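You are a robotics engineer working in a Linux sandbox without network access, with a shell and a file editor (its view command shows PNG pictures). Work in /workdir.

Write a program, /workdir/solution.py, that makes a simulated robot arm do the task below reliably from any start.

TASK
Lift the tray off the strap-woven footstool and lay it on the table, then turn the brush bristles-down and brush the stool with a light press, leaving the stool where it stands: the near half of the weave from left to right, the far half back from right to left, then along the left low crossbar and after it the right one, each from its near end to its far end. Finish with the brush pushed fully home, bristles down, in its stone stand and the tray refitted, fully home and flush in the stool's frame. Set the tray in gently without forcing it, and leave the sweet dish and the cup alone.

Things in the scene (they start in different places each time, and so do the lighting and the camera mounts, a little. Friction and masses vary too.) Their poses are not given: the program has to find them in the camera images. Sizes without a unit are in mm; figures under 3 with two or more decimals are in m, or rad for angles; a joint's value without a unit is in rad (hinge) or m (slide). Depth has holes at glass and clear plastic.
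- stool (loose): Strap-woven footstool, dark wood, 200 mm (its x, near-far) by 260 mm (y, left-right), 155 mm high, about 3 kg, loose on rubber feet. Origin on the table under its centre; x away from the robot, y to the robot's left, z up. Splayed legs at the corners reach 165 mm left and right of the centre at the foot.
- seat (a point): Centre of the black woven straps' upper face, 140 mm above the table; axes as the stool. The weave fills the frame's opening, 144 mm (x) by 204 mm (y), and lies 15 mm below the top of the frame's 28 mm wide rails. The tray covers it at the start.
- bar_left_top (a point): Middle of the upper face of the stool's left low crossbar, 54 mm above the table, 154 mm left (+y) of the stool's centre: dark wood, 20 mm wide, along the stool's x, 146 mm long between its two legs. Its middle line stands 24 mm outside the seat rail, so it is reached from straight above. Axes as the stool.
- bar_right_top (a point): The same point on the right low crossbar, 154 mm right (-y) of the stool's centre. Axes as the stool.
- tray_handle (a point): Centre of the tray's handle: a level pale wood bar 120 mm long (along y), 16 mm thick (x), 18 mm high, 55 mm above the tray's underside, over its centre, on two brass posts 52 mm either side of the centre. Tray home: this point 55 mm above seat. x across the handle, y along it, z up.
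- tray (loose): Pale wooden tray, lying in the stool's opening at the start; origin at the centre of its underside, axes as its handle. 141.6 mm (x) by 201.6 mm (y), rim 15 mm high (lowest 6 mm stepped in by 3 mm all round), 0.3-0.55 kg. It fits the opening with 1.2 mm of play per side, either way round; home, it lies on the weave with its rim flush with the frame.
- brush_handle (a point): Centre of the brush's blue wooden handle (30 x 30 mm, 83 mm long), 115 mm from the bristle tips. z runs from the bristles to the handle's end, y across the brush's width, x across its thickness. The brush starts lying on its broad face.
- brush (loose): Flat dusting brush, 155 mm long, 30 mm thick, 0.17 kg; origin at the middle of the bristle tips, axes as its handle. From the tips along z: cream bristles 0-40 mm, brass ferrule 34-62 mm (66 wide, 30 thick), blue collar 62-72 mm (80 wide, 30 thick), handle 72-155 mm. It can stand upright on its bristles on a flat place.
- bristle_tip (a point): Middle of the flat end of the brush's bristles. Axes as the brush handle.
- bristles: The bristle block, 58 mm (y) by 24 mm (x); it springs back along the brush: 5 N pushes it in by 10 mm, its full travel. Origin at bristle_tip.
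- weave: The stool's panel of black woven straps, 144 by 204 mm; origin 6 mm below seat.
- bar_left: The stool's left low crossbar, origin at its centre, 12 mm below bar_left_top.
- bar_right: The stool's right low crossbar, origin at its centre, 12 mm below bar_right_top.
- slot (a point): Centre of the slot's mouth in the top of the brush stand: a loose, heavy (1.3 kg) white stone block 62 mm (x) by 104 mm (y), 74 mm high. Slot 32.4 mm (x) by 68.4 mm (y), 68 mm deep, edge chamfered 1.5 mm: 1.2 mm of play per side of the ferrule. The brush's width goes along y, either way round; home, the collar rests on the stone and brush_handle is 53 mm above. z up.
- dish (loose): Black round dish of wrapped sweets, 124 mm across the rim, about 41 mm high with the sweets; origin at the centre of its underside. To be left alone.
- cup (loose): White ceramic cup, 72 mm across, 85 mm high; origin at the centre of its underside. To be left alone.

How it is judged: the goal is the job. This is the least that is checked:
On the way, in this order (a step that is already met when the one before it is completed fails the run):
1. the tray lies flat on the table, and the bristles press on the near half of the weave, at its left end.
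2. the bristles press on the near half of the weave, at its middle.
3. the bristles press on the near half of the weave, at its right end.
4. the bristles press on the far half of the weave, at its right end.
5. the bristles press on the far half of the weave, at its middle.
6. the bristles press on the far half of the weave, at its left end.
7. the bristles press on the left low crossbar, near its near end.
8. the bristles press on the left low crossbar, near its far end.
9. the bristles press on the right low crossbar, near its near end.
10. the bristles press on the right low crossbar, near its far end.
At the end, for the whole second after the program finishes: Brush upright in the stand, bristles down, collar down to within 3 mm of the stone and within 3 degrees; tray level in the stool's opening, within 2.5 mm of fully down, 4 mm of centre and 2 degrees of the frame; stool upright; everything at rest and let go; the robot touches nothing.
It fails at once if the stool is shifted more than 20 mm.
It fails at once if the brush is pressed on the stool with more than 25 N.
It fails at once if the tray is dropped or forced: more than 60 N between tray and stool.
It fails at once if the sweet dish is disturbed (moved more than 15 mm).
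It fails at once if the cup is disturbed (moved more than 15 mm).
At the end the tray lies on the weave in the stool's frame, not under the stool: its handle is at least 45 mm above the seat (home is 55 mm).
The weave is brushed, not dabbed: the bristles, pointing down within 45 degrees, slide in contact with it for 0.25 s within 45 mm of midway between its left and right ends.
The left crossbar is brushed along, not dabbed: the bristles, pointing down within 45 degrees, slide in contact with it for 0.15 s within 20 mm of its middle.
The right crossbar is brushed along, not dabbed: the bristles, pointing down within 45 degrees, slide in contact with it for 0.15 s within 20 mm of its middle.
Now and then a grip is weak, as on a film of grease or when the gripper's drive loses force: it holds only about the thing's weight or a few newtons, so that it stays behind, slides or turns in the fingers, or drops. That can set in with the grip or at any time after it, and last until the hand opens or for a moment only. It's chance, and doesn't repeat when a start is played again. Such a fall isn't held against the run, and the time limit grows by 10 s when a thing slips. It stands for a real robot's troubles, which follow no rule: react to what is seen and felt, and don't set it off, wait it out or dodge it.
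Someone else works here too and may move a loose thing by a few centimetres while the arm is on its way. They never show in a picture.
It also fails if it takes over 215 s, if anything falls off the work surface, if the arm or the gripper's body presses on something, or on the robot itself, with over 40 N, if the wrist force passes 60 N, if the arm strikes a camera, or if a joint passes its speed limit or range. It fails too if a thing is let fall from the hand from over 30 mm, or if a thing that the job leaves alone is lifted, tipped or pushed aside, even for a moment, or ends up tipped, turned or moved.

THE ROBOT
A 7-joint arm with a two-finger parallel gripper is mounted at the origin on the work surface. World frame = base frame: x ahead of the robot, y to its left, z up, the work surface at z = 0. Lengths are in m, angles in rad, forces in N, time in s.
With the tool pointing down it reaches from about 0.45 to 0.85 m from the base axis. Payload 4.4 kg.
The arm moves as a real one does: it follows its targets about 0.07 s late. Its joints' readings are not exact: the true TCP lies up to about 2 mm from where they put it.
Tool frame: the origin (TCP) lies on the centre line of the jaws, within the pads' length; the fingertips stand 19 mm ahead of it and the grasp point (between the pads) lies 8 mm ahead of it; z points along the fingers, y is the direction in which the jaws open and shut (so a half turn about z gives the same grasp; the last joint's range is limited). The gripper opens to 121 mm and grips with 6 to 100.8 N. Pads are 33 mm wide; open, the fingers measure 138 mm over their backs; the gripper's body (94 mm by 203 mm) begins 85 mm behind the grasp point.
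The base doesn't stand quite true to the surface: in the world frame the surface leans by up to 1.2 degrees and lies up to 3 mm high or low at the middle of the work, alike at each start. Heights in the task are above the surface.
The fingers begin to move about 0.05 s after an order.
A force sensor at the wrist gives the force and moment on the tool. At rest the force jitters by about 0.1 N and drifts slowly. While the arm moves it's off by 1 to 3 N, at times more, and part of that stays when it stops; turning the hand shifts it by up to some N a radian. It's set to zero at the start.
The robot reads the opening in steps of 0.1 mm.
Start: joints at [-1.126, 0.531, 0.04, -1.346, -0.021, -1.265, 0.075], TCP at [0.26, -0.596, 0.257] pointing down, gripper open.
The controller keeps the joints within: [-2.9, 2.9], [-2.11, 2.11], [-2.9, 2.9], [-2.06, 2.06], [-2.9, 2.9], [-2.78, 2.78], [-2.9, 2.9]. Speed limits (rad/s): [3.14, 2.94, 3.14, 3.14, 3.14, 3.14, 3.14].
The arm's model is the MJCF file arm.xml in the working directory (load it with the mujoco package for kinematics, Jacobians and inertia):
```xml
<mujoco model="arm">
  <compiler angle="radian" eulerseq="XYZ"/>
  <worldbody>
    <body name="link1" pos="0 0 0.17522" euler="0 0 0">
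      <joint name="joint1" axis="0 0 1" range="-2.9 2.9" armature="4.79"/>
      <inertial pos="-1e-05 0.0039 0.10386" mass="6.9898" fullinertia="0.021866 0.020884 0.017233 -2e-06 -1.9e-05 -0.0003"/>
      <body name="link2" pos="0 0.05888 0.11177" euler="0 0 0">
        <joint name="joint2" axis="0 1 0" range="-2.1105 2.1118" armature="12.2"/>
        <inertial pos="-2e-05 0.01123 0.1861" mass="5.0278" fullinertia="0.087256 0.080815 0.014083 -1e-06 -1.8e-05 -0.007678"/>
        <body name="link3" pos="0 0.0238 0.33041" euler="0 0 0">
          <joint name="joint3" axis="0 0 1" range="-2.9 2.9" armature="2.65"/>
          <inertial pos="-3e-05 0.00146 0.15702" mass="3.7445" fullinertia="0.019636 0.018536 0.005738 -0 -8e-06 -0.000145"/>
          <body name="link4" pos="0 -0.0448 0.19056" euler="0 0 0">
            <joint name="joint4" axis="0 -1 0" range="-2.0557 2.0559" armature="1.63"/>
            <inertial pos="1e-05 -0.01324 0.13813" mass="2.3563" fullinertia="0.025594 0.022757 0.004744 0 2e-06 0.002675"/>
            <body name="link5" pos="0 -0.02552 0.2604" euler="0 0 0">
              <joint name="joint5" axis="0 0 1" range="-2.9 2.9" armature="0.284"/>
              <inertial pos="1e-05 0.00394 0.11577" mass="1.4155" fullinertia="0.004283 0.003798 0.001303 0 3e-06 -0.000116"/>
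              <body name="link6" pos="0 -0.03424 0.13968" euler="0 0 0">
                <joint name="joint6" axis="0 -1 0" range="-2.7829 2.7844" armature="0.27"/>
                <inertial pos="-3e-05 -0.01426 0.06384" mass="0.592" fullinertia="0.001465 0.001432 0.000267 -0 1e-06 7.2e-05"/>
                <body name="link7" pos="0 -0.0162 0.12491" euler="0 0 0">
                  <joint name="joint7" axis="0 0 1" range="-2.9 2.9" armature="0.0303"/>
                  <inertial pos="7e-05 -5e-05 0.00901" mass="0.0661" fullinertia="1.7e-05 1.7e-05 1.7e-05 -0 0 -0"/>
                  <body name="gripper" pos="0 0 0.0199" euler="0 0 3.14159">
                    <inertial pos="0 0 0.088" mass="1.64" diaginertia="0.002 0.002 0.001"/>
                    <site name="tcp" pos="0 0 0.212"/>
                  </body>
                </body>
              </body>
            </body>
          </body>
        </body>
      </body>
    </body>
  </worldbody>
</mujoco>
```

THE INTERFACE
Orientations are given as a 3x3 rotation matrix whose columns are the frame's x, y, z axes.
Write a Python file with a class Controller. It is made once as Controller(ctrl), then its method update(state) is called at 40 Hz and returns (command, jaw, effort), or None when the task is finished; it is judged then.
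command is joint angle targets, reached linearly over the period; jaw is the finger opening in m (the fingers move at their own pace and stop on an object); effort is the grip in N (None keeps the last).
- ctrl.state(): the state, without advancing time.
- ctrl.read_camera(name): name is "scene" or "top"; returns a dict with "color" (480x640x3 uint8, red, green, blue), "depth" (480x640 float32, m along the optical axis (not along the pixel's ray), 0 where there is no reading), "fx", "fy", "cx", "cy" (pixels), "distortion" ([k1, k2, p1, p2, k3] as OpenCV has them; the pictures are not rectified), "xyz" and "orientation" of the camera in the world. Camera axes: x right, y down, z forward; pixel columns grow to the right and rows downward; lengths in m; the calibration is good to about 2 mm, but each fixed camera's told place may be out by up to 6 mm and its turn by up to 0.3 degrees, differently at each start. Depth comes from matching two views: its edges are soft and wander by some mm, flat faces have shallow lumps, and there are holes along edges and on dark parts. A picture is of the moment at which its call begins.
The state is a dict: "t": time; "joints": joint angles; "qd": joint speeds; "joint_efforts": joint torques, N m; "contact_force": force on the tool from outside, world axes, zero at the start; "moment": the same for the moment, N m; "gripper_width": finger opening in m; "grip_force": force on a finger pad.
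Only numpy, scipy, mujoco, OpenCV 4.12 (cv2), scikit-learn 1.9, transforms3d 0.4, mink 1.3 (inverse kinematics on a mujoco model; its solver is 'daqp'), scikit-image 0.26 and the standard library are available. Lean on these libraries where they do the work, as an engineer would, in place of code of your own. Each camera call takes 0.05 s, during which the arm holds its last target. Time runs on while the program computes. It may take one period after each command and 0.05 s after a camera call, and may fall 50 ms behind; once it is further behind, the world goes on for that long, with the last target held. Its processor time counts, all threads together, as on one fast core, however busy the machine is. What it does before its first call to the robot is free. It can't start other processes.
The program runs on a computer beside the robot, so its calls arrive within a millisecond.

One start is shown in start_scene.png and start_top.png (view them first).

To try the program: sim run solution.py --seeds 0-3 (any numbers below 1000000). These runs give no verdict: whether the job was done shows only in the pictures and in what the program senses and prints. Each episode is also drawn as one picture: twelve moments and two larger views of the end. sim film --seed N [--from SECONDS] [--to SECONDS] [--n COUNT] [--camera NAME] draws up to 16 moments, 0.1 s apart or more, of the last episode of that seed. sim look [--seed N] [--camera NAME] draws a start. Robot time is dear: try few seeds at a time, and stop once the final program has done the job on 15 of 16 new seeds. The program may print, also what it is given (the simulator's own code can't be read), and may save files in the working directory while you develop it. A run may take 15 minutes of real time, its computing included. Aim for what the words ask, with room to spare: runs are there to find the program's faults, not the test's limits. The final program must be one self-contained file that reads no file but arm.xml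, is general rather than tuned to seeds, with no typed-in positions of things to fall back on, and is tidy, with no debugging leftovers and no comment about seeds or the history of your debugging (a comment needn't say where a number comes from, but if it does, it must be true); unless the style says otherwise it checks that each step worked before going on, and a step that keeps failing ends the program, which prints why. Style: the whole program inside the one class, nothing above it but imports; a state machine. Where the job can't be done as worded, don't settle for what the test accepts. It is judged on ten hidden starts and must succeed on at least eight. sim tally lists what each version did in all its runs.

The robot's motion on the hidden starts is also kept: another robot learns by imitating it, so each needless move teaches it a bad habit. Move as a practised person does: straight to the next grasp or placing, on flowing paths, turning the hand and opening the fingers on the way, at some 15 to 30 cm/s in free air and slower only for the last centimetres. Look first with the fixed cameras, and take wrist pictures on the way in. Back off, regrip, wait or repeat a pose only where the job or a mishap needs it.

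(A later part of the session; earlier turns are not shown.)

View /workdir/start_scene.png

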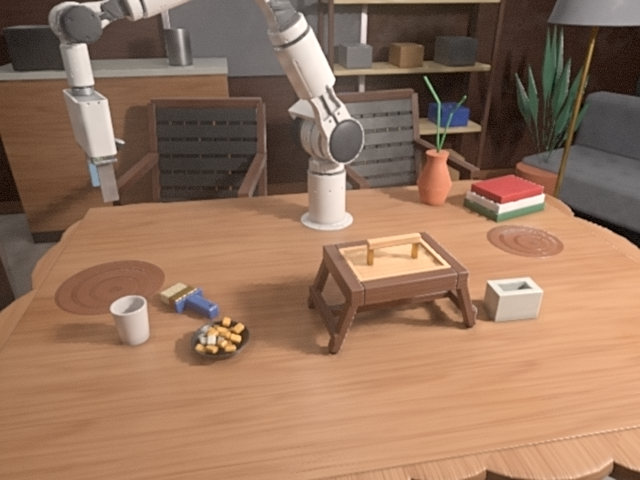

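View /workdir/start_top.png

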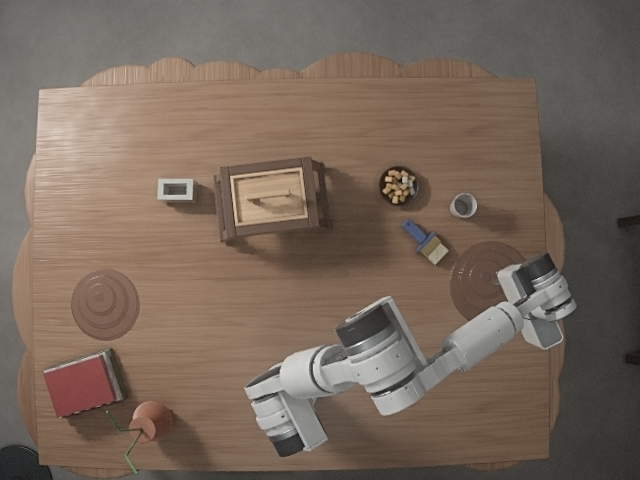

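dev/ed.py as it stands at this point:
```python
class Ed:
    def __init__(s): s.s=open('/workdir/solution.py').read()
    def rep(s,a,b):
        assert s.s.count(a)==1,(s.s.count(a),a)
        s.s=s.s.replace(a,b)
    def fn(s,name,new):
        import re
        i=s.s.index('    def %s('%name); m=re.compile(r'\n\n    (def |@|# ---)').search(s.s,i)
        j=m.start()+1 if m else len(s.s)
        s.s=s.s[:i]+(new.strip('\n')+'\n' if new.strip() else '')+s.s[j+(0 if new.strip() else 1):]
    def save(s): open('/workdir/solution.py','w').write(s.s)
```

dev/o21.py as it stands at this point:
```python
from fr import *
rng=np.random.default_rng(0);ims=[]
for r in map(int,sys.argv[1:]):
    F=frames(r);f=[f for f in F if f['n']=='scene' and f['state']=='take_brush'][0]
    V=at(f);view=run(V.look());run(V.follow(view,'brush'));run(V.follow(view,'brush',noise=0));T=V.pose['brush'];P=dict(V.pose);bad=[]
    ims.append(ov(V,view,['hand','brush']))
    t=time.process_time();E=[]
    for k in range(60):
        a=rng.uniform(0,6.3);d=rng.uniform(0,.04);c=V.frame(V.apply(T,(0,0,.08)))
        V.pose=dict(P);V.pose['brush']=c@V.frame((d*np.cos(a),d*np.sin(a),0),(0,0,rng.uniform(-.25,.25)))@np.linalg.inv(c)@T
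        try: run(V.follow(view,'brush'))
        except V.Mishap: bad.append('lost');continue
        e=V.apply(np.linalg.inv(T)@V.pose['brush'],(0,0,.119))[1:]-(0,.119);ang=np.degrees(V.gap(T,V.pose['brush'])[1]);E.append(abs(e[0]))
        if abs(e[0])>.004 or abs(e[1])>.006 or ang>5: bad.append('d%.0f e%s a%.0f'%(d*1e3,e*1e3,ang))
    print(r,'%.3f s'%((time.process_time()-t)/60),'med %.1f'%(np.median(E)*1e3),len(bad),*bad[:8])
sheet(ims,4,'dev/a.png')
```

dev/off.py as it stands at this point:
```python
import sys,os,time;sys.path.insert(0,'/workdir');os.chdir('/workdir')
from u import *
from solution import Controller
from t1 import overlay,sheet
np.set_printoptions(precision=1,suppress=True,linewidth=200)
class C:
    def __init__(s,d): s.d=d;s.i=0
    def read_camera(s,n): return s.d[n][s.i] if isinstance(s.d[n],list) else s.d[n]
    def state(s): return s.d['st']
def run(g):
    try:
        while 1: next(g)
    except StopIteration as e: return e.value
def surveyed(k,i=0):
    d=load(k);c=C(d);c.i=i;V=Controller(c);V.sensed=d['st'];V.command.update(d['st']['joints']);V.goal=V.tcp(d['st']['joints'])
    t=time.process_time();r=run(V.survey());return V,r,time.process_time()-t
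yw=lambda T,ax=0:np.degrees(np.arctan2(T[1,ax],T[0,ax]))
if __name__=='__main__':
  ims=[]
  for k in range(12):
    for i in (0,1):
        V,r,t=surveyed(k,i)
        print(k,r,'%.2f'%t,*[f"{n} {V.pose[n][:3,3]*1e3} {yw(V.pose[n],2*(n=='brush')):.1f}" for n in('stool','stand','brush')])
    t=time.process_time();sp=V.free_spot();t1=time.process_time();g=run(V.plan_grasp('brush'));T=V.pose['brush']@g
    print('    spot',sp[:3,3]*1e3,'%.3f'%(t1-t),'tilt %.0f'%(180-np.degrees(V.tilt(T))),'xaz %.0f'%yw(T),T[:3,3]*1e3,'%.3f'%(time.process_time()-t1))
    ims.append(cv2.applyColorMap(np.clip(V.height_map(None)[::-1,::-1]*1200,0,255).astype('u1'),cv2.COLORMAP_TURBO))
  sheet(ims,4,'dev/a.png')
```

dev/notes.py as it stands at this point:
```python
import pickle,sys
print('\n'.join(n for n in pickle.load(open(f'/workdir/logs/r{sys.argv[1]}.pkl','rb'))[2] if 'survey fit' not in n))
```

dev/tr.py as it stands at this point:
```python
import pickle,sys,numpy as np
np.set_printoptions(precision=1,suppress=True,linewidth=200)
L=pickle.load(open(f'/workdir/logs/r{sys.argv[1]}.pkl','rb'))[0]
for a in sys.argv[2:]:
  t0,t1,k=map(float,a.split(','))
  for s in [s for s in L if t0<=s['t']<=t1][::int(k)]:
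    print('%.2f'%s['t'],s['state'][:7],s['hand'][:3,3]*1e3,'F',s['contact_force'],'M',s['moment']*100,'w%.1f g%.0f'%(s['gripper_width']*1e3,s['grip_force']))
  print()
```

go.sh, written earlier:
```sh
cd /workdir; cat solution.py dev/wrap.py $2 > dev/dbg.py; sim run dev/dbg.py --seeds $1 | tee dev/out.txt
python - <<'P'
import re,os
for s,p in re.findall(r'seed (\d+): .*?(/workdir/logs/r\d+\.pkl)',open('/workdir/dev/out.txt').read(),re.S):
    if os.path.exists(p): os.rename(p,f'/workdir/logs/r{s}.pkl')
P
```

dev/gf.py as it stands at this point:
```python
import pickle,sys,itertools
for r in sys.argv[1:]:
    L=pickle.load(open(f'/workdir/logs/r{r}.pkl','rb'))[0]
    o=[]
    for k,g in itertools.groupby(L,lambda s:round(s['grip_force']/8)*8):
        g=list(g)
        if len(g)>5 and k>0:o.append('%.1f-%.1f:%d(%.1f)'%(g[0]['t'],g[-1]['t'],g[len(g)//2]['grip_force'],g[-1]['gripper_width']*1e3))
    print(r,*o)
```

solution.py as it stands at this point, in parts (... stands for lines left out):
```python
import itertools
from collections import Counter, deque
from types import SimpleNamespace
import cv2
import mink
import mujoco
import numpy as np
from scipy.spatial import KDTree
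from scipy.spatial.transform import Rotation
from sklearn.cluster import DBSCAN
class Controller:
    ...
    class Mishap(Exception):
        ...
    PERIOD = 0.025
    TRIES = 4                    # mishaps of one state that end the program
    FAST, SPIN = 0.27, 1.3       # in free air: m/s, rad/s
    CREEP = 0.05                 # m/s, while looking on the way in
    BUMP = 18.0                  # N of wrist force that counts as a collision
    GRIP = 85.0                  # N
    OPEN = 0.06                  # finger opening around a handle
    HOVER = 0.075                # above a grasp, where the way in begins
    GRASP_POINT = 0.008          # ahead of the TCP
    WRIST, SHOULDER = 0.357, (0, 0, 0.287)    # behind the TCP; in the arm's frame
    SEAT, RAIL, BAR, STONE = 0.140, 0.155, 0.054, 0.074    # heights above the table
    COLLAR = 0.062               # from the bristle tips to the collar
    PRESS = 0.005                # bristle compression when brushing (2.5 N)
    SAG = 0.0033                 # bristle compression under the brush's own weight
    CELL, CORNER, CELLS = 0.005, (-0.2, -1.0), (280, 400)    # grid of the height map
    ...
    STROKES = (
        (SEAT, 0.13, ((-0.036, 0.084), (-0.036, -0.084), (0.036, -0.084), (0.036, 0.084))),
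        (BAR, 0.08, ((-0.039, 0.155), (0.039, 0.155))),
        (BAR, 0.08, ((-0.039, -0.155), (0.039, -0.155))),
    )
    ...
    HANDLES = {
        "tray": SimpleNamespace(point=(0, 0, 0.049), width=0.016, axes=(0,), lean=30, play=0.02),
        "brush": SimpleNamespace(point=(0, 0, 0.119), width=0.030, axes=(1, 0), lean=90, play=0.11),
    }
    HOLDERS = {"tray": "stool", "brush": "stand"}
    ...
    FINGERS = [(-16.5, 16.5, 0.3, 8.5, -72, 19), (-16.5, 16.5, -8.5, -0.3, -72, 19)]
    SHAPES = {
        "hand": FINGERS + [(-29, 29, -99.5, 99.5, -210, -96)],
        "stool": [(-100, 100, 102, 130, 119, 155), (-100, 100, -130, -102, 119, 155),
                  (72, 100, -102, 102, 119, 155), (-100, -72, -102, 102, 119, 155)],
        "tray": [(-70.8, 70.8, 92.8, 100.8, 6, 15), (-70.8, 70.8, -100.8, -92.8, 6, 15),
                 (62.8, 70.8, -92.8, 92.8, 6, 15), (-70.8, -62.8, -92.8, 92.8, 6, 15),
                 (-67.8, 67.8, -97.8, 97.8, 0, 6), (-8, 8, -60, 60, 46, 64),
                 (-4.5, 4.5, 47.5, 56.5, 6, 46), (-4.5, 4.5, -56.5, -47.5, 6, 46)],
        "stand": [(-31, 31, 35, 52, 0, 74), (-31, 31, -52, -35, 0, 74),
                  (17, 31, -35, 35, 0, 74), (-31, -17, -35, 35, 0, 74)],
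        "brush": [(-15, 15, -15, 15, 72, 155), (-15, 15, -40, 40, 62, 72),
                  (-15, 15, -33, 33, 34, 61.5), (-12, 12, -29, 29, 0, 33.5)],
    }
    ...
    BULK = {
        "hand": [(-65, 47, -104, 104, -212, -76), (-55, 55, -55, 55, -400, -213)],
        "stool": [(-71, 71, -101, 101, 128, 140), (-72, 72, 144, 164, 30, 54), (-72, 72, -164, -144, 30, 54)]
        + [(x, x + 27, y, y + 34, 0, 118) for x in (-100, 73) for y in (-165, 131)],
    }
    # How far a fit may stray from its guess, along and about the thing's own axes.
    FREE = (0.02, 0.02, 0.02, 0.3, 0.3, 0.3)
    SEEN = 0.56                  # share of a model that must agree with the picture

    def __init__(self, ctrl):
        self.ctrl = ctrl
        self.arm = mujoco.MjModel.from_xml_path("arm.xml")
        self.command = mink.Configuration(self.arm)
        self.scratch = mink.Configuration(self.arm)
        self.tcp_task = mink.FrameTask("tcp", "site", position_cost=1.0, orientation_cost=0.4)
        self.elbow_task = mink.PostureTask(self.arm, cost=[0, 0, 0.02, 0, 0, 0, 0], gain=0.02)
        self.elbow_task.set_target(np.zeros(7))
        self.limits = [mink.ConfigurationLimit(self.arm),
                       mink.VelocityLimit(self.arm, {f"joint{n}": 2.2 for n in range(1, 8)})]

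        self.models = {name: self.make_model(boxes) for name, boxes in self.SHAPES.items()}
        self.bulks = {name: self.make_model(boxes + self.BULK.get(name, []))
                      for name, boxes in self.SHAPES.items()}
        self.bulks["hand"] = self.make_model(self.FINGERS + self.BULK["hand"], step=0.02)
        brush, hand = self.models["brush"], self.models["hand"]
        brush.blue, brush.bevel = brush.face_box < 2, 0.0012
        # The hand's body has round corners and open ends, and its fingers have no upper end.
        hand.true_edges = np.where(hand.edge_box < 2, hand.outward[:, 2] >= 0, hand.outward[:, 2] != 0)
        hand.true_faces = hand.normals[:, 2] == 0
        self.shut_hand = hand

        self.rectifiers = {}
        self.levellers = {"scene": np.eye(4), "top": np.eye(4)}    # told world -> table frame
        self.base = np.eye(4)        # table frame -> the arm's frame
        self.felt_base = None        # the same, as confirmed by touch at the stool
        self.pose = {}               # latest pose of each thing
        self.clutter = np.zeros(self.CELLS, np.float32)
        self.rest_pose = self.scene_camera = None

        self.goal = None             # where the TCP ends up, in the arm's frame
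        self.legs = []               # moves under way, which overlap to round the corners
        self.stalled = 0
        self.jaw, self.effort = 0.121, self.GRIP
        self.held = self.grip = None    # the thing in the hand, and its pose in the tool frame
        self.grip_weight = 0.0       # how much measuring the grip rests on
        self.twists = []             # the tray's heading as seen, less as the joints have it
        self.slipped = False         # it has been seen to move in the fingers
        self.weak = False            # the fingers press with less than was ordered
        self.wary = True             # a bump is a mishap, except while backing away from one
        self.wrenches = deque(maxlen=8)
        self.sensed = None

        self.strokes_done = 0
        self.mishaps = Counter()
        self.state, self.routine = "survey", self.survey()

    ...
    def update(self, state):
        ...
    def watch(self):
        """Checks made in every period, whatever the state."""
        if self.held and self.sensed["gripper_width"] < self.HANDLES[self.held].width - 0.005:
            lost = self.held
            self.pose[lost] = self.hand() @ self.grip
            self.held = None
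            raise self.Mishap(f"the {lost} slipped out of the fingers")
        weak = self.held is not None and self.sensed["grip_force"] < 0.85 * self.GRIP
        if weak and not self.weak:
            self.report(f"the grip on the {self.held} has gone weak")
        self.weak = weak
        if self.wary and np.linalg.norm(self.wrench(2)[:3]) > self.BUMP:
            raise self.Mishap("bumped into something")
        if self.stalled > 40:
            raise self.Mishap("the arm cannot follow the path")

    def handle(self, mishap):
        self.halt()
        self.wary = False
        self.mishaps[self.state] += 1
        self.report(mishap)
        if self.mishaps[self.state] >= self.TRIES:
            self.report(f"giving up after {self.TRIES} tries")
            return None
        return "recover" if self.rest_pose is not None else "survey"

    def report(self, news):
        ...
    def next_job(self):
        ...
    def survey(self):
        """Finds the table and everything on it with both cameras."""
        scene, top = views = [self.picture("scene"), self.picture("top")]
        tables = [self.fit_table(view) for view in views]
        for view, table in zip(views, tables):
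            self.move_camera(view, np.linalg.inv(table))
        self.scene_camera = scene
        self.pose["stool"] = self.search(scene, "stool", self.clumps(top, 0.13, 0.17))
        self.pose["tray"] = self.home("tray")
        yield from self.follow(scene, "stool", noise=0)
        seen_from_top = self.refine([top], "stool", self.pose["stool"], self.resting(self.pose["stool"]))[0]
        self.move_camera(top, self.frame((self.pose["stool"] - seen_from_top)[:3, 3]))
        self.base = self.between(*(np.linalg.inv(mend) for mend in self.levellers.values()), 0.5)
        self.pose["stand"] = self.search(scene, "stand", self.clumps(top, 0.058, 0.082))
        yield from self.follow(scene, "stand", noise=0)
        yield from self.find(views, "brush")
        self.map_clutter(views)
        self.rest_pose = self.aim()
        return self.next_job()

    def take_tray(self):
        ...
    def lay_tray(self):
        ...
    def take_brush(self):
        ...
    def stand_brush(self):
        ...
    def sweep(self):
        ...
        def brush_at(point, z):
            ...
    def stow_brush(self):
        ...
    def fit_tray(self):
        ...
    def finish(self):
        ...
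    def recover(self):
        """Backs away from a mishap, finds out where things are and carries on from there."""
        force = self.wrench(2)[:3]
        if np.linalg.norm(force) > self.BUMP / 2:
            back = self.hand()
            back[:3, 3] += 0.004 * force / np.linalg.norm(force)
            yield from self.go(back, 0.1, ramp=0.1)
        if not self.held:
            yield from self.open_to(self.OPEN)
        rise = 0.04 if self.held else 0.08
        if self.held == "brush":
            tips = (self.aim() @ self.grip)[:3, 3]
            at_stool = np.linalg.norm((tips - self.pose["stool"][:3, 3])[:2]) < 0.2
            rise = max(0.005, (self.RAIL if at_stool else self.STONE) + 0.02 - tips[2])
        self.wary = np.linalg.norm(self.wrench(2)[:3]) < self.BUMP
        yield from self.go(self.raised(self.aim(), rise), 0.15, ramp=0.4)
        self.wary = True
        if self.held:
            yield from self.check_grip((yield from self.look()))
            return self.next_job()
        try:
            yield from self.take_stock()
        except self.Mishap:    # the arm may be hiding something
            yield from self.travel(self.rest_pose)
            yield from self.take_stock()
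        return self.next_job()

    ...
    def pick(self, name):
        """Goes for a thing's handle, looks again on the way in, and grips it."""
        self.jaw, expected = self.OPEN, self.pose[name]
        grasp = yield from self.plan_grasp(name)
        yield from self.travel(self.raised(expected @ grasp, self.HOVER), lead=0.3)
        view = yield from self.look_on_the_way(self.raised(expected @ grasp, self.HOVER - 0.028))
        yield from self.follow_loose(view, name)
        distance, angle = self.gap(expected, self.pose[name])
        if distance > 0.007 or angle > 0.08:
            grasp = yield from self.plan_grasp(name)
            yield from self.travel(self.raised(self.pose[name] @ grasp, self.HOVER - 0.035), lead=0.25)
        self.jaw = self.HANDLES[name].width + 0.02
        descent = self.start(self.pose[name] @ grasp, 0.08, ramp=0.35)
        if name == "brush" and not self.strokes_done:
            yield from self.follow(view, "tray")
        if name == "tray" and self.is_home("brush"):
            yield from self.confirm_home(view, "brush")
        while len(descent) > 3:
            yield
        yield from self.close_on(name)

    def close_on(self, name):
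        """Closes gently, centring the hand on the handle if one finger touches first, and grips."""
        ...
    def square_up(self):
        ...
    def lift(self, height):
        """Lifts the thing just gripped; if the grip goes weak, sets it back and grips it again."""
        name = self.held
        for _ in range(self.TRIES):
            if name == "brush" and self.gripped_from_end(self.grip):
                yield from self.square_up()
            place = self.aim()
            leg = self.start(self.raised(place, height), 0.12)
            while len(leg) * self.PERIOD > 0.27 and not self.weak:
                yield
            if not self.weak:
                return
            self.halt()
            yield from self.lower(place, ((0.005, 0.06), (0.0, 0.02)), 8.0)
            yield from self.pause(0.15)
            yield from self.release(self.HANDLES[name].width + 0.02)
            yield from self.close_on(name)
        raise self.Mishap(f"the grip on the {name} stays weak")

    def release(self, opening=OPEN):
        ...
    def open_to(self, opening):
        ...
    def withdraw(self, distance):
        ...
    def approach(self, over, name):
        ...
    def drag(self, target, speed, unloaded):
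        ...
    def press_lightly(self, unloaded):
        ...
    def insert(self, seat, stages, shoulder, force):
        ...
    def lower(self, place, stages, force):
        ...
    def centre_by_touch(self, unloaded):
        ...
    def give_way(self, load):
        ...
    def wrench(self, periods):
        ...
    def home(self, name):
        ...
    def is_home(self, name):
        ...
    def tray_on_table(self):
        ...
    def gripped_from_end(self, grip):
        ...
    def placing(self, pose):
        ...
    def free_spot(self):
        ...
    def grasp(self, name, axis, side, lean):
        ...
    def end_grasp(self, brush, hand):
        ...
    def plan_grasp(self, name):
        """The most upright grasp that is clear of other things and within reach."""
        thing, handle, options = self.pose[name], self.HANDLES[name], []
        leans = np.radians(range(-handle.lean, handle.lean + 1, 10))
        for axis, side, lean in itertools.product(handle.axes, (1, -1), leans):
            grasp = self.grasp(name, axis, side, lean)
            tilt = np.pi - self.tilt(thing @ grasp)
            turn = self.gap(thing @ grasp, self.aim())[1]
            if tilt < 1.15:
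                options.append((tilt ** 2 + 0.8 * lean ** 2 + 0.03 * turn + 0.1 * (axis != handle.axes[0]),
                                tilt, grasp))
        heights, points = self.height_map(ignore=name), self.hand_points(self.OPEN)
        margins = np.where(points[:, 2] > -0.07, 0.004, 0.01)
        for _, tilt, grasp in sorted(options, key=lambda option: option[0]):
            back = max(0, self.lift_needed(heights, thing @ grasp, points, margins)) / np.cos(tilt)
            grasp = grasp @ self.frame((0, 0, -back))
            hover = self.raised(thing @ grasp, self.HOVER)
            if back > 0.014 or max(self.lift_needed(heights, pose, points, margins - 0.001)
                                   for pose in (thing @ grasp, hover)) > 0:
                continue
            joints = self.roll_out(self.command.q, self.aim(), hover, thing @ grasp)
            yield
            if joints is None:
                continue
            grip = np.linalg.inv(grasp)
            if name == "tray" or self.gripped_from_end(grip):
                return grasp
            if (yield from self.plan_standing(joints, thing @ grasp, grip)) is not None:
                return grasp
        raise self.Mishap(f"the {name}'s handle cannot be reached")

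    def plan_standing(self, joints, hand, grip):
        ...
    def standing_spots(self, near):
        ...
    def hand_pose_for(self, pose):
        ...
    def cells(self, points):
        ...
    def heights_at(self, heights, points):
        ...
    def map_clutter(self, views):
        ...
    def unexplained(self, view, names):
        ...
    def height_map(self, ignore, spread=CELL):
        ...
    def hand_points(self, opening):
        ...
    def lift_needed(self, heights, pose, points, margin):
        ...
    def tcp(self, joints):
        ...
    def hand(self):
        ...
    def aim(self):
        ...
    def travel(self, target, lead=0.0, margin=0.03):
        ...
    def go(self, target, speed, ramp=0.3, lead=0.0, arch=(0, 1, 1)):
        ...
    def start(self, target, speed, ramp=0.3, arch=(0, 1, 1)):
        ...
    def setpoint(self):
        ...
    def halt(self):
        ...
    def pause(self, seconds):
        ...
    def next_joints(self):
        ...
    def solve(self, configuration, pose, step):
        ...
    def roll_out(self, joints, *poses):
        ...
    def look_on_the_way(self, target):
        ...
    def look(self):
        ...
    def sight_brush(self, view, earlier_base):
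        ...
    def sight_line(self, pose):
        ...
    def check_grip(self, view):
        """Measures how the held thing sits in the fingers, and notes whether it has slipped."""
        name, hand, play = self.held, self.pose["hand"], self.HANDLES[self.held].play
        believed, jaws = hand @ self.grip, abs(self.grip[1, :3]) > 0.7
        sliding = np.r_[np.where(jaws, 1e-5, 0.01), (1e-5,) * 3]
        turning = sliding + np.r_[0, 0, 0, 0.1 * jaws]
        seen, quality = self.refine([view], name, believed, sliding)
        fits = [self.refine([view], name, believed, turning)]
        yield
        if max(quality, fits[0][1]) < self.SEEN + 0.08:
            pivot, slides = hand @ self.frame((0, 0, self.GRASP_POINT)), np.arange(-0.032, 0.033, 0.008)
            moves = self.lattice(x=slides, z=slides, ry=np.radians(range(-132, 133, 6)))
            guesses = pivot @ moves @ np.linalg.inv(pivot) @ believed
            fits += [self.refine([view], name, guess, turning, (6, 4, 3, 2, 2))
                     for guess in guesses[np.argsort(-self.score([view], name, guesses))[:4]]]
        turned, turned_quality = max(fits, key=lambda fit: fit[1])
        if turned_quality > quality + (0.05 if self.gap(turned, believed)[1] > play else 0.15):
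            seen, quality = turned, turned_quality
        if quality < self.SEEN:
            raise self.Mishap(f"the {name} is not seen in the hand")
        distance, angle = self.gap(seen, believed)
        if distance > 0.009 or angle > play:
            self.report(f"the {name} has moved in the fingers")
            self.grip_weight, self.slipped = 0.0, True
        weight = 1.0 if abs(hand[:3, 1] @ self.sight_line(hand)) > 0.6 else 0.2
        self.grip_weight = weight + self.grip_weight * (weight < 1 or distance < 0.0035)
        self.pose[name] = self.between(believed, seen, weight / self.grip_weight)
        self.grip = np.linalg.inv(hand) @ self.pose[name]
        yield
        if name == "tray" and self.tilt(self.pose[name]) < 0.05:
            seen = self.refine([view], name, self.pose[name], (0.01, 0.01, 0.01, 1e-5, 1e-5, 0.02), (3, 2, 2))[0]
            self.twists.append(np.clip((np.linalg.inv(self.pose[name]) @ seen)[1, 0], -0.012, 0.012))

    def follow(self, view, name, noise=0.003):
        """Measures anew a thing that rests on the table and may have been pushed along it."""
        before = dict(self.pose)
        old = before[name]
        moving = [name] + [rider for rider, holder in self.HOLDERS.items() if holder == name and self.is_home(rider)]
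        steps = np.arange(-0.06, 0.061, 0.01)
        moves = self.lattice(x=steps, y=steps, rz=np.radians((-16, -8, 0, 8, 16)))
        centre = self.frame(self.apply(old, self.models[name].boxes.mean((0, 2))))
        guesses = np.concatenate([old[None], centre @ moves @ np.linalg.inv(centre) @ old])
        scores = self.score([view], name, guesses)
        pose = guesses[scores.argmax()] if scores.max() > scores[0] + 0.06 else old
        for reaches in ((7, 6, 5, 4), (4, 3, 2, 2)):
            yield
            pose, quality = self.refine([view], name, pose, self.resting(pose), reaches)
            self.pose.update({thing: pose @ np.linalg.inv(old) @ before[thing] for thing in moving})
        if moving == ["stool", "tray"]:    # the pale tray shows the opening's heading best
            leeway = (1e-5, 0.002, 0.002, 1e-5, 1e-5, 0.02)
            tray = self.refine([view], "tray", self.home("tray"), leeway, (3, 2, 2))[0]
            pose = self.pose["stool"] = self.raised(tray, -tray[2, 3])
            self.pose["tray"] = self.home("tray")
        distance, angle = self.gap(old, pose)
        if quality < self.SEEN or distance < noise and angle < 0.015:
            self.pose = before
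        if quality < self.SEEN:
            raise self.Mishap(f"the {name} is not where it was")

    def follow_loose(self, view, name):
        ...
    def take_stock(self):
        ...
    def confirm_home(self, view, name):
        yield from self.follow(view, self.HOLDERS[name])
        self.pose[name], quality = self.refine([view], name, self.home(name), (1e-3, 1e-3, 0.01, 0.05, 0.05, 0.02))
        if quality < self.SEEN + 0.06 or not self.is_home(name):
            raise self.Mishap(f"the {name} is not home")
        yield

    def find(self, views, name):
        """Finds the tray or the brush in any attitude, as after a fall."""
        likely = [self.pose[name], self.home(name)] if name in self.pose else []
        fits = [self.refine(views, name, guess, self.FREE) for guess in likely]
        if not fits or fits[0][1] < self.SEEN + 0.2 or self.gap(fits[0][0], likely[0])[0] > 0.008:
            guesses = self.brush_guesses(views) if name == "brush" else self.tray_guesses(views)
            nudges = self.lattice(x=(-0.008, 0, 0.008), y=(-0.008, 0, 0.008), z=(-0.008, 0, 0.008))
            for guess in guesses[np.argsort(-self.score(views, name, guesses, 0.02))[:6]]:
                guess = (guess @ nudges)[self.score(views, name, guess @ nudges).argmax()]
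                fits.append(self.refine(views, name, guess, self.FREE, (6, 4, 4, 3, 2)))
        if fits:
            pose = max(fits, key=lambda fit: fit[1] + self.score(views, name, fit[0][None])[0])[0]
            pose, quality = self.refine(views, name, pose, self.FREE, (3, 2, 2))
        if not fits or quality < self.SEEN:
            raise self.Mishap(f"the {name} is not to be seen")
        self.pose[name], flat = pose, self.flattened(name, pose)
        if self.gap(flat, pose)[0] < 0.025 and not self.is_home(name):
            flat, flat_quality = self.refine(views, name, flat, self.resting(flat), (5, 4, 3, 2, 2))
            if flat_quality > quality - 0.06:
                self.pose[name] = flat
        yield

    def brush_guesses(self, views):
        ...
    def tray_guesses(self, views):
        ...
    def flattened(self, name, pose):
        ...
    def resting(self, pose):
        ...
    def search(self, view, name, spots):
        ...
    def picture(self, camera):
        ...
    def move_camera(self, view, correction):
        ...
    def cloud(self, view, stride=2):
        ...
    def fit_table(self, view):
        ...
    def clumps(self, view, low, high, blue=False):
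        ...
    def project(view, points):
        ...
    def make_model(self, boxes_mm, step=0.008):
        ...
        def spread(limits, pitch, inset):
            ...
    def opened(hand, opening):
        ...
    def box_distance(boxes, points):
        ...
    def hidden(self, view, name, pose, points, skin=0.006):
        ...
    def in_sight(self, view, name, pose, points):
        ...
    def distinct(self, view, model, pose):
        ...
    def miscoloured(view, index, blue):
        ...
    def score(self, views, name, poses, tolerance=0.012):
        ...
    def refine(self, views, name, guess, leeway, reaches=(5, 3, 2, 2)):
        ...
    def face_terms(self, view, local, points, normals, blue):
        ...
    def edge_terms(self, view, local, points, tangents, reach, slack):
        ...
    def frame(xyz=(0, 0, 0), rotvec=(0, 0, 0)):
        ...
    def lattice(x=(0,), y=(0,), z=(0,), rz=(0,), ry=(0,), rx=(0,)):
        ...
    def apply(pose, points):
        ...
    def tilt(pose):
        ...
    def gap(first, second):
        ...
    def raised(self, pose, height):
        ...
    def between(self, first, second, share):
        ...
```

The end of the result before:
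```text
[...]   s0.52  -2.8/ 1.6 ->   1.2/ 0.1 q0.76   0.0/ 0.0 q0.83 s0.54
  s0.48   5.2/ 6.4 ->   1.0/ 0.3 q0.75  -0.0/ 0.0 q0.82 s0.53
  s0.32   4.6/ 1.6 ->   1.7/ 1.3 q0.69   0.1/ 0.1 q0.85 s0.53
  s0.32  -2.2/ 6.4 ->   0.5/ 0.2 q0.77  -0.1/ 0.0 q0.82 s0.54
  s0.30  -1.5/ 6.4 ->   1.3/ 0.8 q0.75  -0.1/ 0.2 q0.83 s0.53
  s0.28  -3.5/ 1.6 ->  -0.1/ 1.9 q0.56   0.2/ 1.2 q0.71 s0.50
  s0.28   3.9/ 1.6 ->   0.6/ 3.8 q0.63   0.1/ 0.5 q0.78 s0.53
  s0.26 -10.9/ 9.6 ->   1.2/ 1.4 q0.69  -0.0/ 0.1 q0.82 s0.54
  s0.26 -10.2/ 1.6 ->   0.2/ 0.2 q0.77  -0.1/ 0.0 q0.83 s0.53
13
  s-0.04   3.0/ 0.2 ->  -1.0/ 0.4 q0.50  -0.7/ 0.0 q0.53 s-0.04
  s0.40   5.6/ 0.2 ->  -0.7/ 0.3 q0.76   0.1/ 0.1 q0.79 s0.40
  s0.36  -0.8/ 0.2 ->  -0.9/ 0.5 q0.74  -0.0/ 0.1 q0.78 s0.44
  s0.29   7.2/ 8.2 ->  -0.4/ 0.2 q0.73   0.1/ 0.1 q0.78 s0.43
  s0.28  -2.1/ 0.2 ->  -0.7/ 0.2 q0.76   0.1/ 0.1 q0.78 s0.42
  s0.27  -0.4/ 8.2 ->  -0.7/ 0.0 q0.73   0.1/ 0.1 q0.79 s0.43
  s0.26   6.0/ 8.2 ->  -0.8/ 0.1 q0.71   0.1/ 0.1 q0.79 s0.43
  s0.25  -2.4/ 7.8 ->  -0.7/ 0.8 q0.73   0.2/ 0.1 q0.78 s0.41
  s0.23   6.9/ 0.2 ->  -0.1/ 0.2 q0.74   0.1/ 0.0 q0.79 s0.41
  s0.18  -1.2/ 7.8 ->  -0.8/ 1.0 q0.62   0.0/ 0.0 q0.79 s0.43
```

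```bash
cd /workdir/dev && python - <<'E'
from ed import Ed
e=Ed()
e.rep("    SEEN = 0.56                  # share of a model that must agree with the picture\n",
"    # Share of a model that agrees with a picture: the least to go by, a fair fit, a sure one.\n    SEEN, FAIR, SURE = 0.56, 0.63, 0.76\n")
e.rep("self.SEEN + 0.08","self.FAIR");e.rep("self.SEEN + 0.06","self.FAIR");e.rep("self.SEEN + 0.2","self.SURE")
e.rep("""        pose = guesses[scores.argmax()] if scores.max() > scores[0] + 0.06 else old
        for reaches in ((7, 6, 5, 4), (4, 3, 2, 2)):
            yield
            pose, quality = self.refine([view], name, pose, self.resting(pose), reaches)
            self.pose.update({thing: pose @ np.linalg.inv(old) @ before[thing] for thing in moving})
""","""        scores[0] += 0.06    # it has most likely stayed put
        fits = []
        for pose in guesses[np.argsort(-scores)[:5]]:
            for reaches in ((7, 6, 5, 4), (4, 3, 2, 2)):
                yield
                pose, quality = self.refine([view], name, pose, self.resting(pose), reaches)
                self.pose.update({thing: pose @ np.linalg.inv(old) @ before[thing] for thing in moving})
            fits.append((quality, pose, dict(self.pose)))
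            if quality > self.SURE:
                break
        quality, pose, self.pose = max(fits, key=lambda fit: fit[0])
""")
e.rep("""        if quality < self.SEEN or distance < noise and angle < 0.015:
            self.pose = before
        if quality < self.SEEN:
""","""        lost = quality < (self.FAIR if distance > 0.007 else self.SEEN)
        if lost or distance < noise and angle < 0.015:
            self.pose = before
        if lost:
""")
e.rep("""        self.jaw = self.HANDLES[name].width + 0.02
        descent = self.start(self.pose[name] @ grasp, 0.08, ramp=0.35)""","""        self.jaw = self.HANDLES[name].width + 0.03
        descent = self.start(self.pose[name] @ grasp, 0.07, ramp=0.35)""")
e.rep("""        if self.wary and np.linalg.norm(self.wrench(2)[:3]) > self.BUMP:
""","""        empty_handed = self.state.startswith("take") and self.jaw > 0.04
        if self.wary and np.linalg.norm(self.wrench(2)[:3]) > self.BUMP / (2 if empty_handed else 1):
""")
e.rep("""            back = self.hand()
            back[:3, 3] +=""","""            self.goal = self.tcp(self.sensed["joints"])
            back = self.aim()
            back[:3, 3] +=""")
e.save()
import pickle,numpy as np
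for r in (7,8,9,12,13,14,15,102,103,207):
    L=pickle.load(open(f'/workdir/logs/r{r}.pkl','rb'))[0]
    print(r,max((round(np.linalg.norm((a['contact_force']+b['contact_force'])/2),1),round(b['t'],1),round(b['gripper_width']*1e3)) for a,b in zip(L,L[1:]) if b['state'].startswith('take') and b['gripper_width']>.034))
E
OMP_NUM_THREADS=1 python o21.py 207 12 102 103;OMP_NUM_THREADS=1 python off.py | grep -c take_tray
```

```text
7 (np.float64(5.1), 64.7, 60)
8 (np.float64(5.0), 12.3, 60)
9 (np.float64(5.3), 11.7, 60)
12 (np.float64(4.1), 47.9, 60)
13 (np.float64(5.1), 49.4, 60)
14 (np.float64(3.8), 47.0, 60)
15 (np.float64(4.7), 43.6, 60)
102 (np.float64(5.2), 42.0, 60)
103 (np.float64(3.9), 45.9, 60)
207 (np.float64(4.9), 9.7, 60)
207 0.032 s med 0.1 0
12 0.032 s med 0.0 0
102 0.036 s med 0.1 0
103 0.033 s med 0.0 0
24
```

```bash
cd /workdir/dev && python - <<'E'
from ed import Ed
e=Ed()
e.rep("""        empty_handed = self.state.startswith("take") and self.jaw > 0.04
        if self.wary and np.linalg.norm(self.wrench(2)[:3]) > self.BUMP / (2 if empty_handed else 1):
""","""        if np.linalg.norm(self.wrench(2)[:3]) > self.force_limit:
""")
e.rep("        self.wary = True             # a bump is a mishap, except while backing away from one\n","        self.force_limit = self.BUMP    # lower when reaching for a handle, off when backing away\n")
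e.rep("        self.wary = False\n","        self.force_limit = np.inf\n")
e.rep("""        self.wary = np.linalg.norm(self.wrench(2)[:3]) < self.BUMP
        yield from self.go(self.raised(self.aim(), rise), 0.15, ramp=0.4)
        self.wary = True
""","""        if np.linalg.norm(self.wrench(2)[:3]) < self.BUMP:
            self.force_limit = self.BUMP
        yield from self.go(self.raised(self.aim(), rise), 0.15, ramp=0.4)
        self.force_limit = self.BUMP
""")
e.rep("""        descent = self.start(self.pose[name] @ grasp, 0.07""","""        self.force_limit = self.BUMP / 2
        descent = self.start(self.pose[name] @ grasp, 0.07""")
e.rep("""            yield
        yield from self.close_on(name)

    def close_on""","""            yield
        self.force_limit = self.BUMP
        yield from self.close_on(name)

    def close_on""")
e.rep("""        self.rest_pose = self.aim()
""","""        self.rest_pose, self.force_limit = self.aim(), self.BUMP
""")
e.save()
E
grep -n "wary" ../solution.py; awk 'length>120{print FNR": "length}' ../solution.py
cat > miss.py <<'E'
_B5=Controller
class Controller(_B5):
    # dev only: one wrong fit of the brush, to exercise the reaction to a finger landing on the handle
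    once=True
    def follow_loose(s,v,n):
        yield from super().follow_loose(v,n)
        if n=='brush' and s.once: s.once=False; s.pose[n]=s.pose[n]@s.frame((0,.02,0))
E
bash go.sh 207 dev/miss.py
```

```text
seed 207: ran (55.46 s, 0.36 s of it while the program computed)
  peaks (forces smoothed over 0.04 s; joint_speed as a share of its limit): {'wrist_N': 9.84, 'joint_speed': 0.55}; upsets: ['brush was moved 16 mm at 1.0 s']
  printed:
    /workdir/logs/r1187587.pkl
    7.6 s, lay_tray: the grip on the tray has gone weak
    16.4 s, take_brush: the grip on the brush has gone weak
    54.1 s, finish: the job is done
seed 207 drawn, picture: /workdir/pics/film_52_207.png
1 run
```

```bash
cd /workdir/dev && python notes.py 207 | sed -n 6,32p; python tr.py 207 7.4,9.2,6 12.4,17,6
```

```text
3.67 take_tray fit tray d=[ 0.  -0.  -0.2] a=0.4 q=0.81
5.42 take_tray CLOSED w=15.7 shift [-1. -0.  0.]
5.92 ===== lay_tray
7.80 lay_tray fit hand d=[ 0.4 -1.3  0.4] a=0.0 q=0.80
7.88 lay_tray fit tray d=[ 0.1 -1.5 -4.5] a=0.0 q=0.80
7.88 lay_tray fit tray d=[ 0.1 -1.6 -4.3] a=0.0 q=0.77
7.92 lay_tray fit tray d=[ 0.4  0.1 -0.2] a=0.8 q=0.85
      grip [ 1.1 -0.  62. ] tilt 180.0
8.57 lay_tray LOWER True off floor [ 0.3 -0.2  0.7]
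      twists [-0.69]
9.22 ===== take_brush
11.82 take_brush fit hand d=[-1.6  2.6  0.5] a=0.0 q=0.70
11.93 take_brush fit brush d=[-6.8 -0.4 -0. ] a=3.4 q=0.47
11.95 take_brush fit brush d=[-7.2 -3.9 -0. ] a=0.1 q=0.72
11.97 take_brush fit brush d=[-3.3 -4.3 -0. ] a=3.2 q=0.59
12.00 take_brush fit brush d=[-2.  -2.2 -0. ] a=1.0 q=0.81
14.72 take_brush fit tray d=[-0.3 -1.8 -0. ] a=1.2 q=0.61
14.75 take_brush fit tray d=[ 1.1  1.9 -0. ] a=0.3 q=0.81
16.32 take_brush CLOSED w=29.9 shift [0. 0. 0.]
16.40 take_brush LOWER False off floor [-0.  -0.1  0.1]
      twists [-0.69]
17.20 take_brush CLOSED w=29.8 shift [0. 0. 0.]
17.50 ===== stand_brush
19.27 stand_brush fit hand d=[-1.1  1.  -2.5] a=0.0 q=0.76
19.35 stand_brush fit brush d=[-1.6 -1.5 -1.1] a=0.0 q=0.80
19.35 stand_brush fit brush d=[-0.6 -0.6 -0.9] a=1.1 q=0.79
      grip [-113.7   -0.    53.5] tilt 110.0
7.40 lay_tra [775.1   9.8 144.6] F [ 3.   0.2 -5.7] M [ -1.2 -12.2  -0.8] w15.7 g85
7.55 lay_tra [783.5  10.2 113.3] F [-1.6 -0.7 -8.5] M [ 0.7 -5.3 -0.2] w15.7 g85
7.70 lay_tra [787.   10.  101.5] F [ 0.4 -0.1 -5.9] M [ 0.5 -2.9 -0.3] w15.7 g85
7.90 lay_tra [788.1   8.4  96.8] F [-0.8 -0.7 -3.8] M [-1.8  4.2 -0.8] w15.7 g85
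8.05 lay_tra [788.2   8.4  89.6] F [-0.3 -1.1 -3.4] M [-2.6 -2.   1.1] w15.7 g85
8.20 lay_tra [787.2  10.1  76.4] F [ 0.6 -0.5 -4.8] M [ 2.9  0.5 -0.6] w15.7 g85
8.35 lay_tra [786.6  10.6  65.2] F [-1.1 -0.4 -6.5] M [-0.1  1.3  0.9] w15.7 g85
8.50 lay_tra [787.1  11.   62.8] F [-0.6 -0.5 -2.4] M [11.7  3.3  3.3] w15.7 g85
8.65 lay_tra [787.5  11.1  62.7] F [-0.5 -0.1 -0.6] M [-1.3  3.1  0.1] w16.9 g0
8.80 lay_tra [787.5  11.6  62.7] F [-0.3 -0.2 -0.3] M [-0.2 -0.6 -0.1] w37.5 g0
8.95 lay_tra [787.5  11.7  62.7] F [ 0.  -0.3 -0.6] M [-0.8 -2.8 -0.1] w57.8 g0
9.10 lay_tra [786.   11.5  68.7] F [-0.5  0.3 -2.2] M [-0.9  0.7 -0.1] w59.9 g0

12.40 take_br [ 449.7 -325.2   84.6] F [-1.   0.3 -0. ] M [ 41.7 -36.7  -2.5] w60.1 g0
12.55 take_br [ 450.2 -324.7   86.5] F [-0.3 -0.4 -0.4] M [ 39.8 -39.9  -1.9] w60.1 g0
12.70 take_br [ 451.  -323.8   90.2] F [1.5 0.3 0.1] M [ 39.4 -40.1  -0.9] w60.1 g0
12.85 take_br [ 451.1 -323.4   93.2] F [-2.2 -0.7 -0.9] M [ 39.4 -41.3   0.2] w60.1 g0
13.00 take_br [ 451.3 -322.7   95.6] F [-0.2  0.4 -0.4] M [ 38.5 -41.7  -0.8] w60.1 g0
13.15 take_br [ 451.5 -322.1   97.6] F [ 0.3 -0.1 -1.4] M [ 38.7 -41.9  -1.4] w60.1 g0
13.30 take_br [ 451.8 -321.4   99.1] F [ 0.   1.1 -0.2] M [ 40.  -42.7  -1.6] w60.1 g0
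13.45 take_br [ 452.  -320.8  100.1] F [-0.7 -0.8 -0.4] M [ 37.9 -42.8  -1.1] w60.1 g0
13.60 take_br [ 452.3 -320.1  100.6] F [ 0.4 -0.5  0.7] M [ 39.5 -44.3  -2.1] w60.1 g0
13.75 take_br [ 452.5 -319.5  100.4] F [ 1.9  0.6 -1.1] M [ 39.1 -44.9  -2.1] w60.1 g0
13.90 take_br [ 452.9 -318.9  100. ] F [ 0.1 -0.3 -0.8] M [ 39.  -45.1  -1.6] w60.1 g0
14.05 take_br [ 453.4 -318.3   98.9] F [ 0.5  0.6 -0.9] M [ 40.1 -44.5  -1.6] w60.1 g0
14.20 take_br [ 453.4 -317.7   96.4] F [ 0.  -0.1  0.7] M [ 42.  -44.6  -2.1] w60.1 g0
14.35 take_br [ 453.3 -317.2   92.8] F [1.5 0.4 0.2] M [ 42.5 -46.3  -1.8] w60.1 g0
14.50 take_br [ 454.  -316.3   87.3] F [-0.1  1.1 -1.4] M [ 43.  -44.7  -2.9] w60.1 g0
14.65 take_br [ 454.2 -315.7   78.6] F [-1.1  1.3  0.3] M [ 44.5 -45.8  -2.7] w60.1 g0
14.80 take_br [ 453.2 -315.5   70.1] F [-1.2  1.2 -0.7] M [ 44.  -45.   -2.4] w60.1 g0
14.95 take_br [ 453.7 -315.2   65. ] F [-0.6  0.   0.5] M [ 43.  -42.6  -2. ] w60.1 g0
15.10 take_br [ 454.1 -315.3   56.5] F [-0.5  0.5  0.7] M [ 42.9 -45.6  -2.3] w60.1 g0
15.25 take_br [ 454.6 -315.6   46.6] F [-0.5  0.7 -0.9] M [ 37.9 -50.5  -0.5] w60.1 g0
15.40 take_br [ 454.5 -315.3   36.3] F [-0.4  0.5 -1. ] M [ 33.9 -50.6   2.2] w60.1 g0
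15.55 take_br [ 453.8 -315.1   28.9] F [-0.4  0.2 -0.6] M [ 36.4 -51.3   1.1] w60.1 g0
15.70 take_br [ 454.  -315.2   28.3] F [ 0.1  0.5 -0.6] M [ 41.  -52.1   0.1] w53.3 g0
15.85 take_br [ 454.4 -315.3   29. ] F [-0.2  0.8 -0.5] M [ 42.  -49.7  -0.6] w38.9 g0
16.00 take_br [ 454.3 -315.4   28.9] F [0.  0.4 0. ] M [ 34.  -44.7   2.6] w32.6 g4
16.15 take_br [ 454.3 -315.4   28.8] F [-0.1  0.6  0.6] M [ 38.4 -33.8  -0.5] w29.9 g26
16.30 take_br [ 454.3 -315.4   28.8] F [0.1 0.6 1.4] M [ 38.3 -29.4  -1.7] w29.9 g24
16.45 take_br [ 454.3 -315.4   28.8] F [0.  0.7 1.6] M [ 36.6 -26.1  -0.8] w29.9 g24
16.60 take_br [ 454.3 -315.4   28.7] F [-0.1  0.6  1.6] M [ 35.9 -27.2  -1.5] w29.9 g24
16.75 take_br [ 454.3 -315.1   28.4] F [-0.2  0.6 -0.6] M [ 44.4 -45.7  -1.5] w45.1 g0
16.90 take_br [ 454.3 -315.2   28.5] F [-0.1  0.6 -0.5] M [ 43.8 -45.   -2.5] w40.3 g0
```

```bash
cd /workdir/dev && python - <<'E'
from ed import Ed
e=Ed()
e.rep("""                options.append((tilt ** 2 + 0.8 * lean ** 2 + 0.03 * turn + 0.1 * (axis != handle.axes[0]),
                                tilt, grasp))
""","""                cost = tilt ** 2 + 0.8 * lean ** 2 + 0.035 * turn ** 2 + 0.1 * (axis != handle.axes[0])
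                options.append((cost, tilt, grasp))
""")
e.save()
E
OMP_NUM_THREADS=1 python off.py | grep spot; cd ..; md5sum solution.py; sim run solution.py --seeds 300-303; sim run solution.py --seeds 304-307
```

```text
    spot [798.4 -85.2  -0. ] 0.014 tilt 30 xaz -151 [ 466.2 -363.6   28.7] 0.039
    spot [796.6 102.2  -0. ] 0.016 tilt 30 xaz -137 [ 453.2 -386.    28.7] 0.037
    spot [817.7  -0.9  -0. ] 0.015 tilt 40 xaz 34 [ 437.1 -349.9   29.2] 0.037
    spot [780.4 -69.6  -0. ] 0.017 tilt 40 xaz 33 [ 447.8 -365.4   29.2] 0.042
    spot [781.6 -16.1  -0. ] 0.015 tilt 30 xaz -136 [ 463.  -382.6   28.7] 0.037
    spot [814.7 -51.6  -0. ] 0.016 tilt 30 xaz -138 [ 467.2 -360.8   28.7] 0.037
    spot [795.9 -32.9   0. ] 0.014 tilt 20 xaz -127 [ 437.7 -371.9   34.8] 0.037
    spot [802.2   7.2  -0. ] 0.016 tilt 40 xaz -142 [ 475.8 -368.1   29.2] 0.038
    spot [791.9  84.9  -0. ] 0.015 tilt 40 xaz -143 [ 438.7 -374.8   29.2] 0.037
    spot [813.8  16.3  -0. ] 0.017 tilt 40 xaz -149 [ 434.1 -383.3   29.2] 0.037
    spot [772.9 -64.4  -0. ] 0.014 tilt 30 xaz -137 [ 472.3 -360.8   28.7] 0.037
    spot [825.9 -69.7  -0. ] 0.017 tilt 30 xaz -141 [ 456.8 -338.6   28.7] 0.037
e154073d422256a450b99a6299fe5396  solution.py
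seed 300: ran (58.28 s, 0.33 s of it while the program computed)
  peaks (forces smoothed over 0.04 s; joint_speed as a share of its limit): {'wrist_N': 12.13, 'joint_speed': 0.5}; upsets: ['brush was moved 15 mm at 1.4 s']
  printed:
    25.3 s, sweep: the bristles do not press on the stool
    57.0 s, finish: the job is done
seed 301: ran (52.74 s, 0.34 s of it while the program computed)
  peaks (forces smoothed over 0.04 s; joint_speed as a share of its limit): {'wrist_N': 12.75, 'joint_speed': 0.54}; upsets: ['brush was moved 23 mm at 1.0 s']
  printed:
    51.4 s, finish: the job is done
seed 302: ran (52.75 s, 0.3 s of it while the program computed)
  peaks (forces smoothed over 0.04 s; joint_speed as a share of its limit): {'wrist_N': 11.62, 'joint_speed': 0.61}; upsets: ['brush was moved 35 mm at 1.5 s']
  printed:
    0.5 s, survey: the stand is not where it was
    51.5 s, finish: the job is done
seed 303: ran (58.29 s, 0.39 s of it while the program computed)
  peaks (forces smoothed over 0.04 s; joint_speed as a share of its limit): {'wrist_N': 11.89, 'joint_speed': 0.51}
  printed:
    5.7 s, take_tray: the grip on the tray has gone weak
    41.3 s, stow_brush: the brush has met the rim; feeling for the opening
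    57.0 s, finish: the job is done
seed 300 drawn, picture: /workdir/pics/film_56_300.png
seed 301 drawn, picture: /workdir/pics/film_56_301.png
seed 302 drawn, picture: /workdir/pics/film_56_302.png
seed 303 drawn, picture: /workdir/pics/film_56_303.png
4 run
seed 304: ran (2.79 s, 0.69 s of it while the program computed)
  peaks (forces smoothed over 0.04 s; joint_speed as a share of its limit): {'wrist_N': 0.16, 'joint_speed': 0.02}
  printed:
    0.2 s, survey: the brush is not to be seen
    0.7 s, survey: the brush is not to be seen
    1.0 s, survey: the brush is not to be seen
    1.3 s, survey: the brush is not to be seen
    1.3 s, survey: giving up after 4 tries
seed 305: ran (52.82 s, 0.34 s of it while the program computed)
  peaks (forces smoothed over 0.04 s; joint_speed as a share of its limit): {'wrist_N': 10.05, 'joint_speed': 0.58}; upsets: ['brush was moved 32 mm at 1.0 s']
  printed:
    47.9 s, fit_tray: the grip on the tray has gone weak
    51.5 s, finish: the job is done
seed 306: ran (52.22 s, 0.37 s of it while the program computed)
  peaks (forces smoothed over 0.04 s; joint_speed as a share of its limit): {'wrist_N': 12.76, 'joint_speed': 0.57}; upsets: ['brush was moved 31 mm at 1.0 s']
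  printed:
    50.9 s, finish: the job is done
seed 307: ran (52.55 s, 0.38 s of it while the program computed)
  peaks (forces smoothed over 0.04 s; joint_speed as a share of its limit): {'wrist_N': 11.42, 'joint_speed': 0.56}
  printed:
    51.2 s, finish: the job is done
seed 304 drawn, picture: /workdir/pics/film_60_304.png
seed 305 drawn, picture: /workdir/pics/film_60_305.png
seed 306 drawn, picture: /workdir/pics/film_60_306.png
seed 307 drawn, picture: /workdir/pics/film_60_307.png
4 run
```

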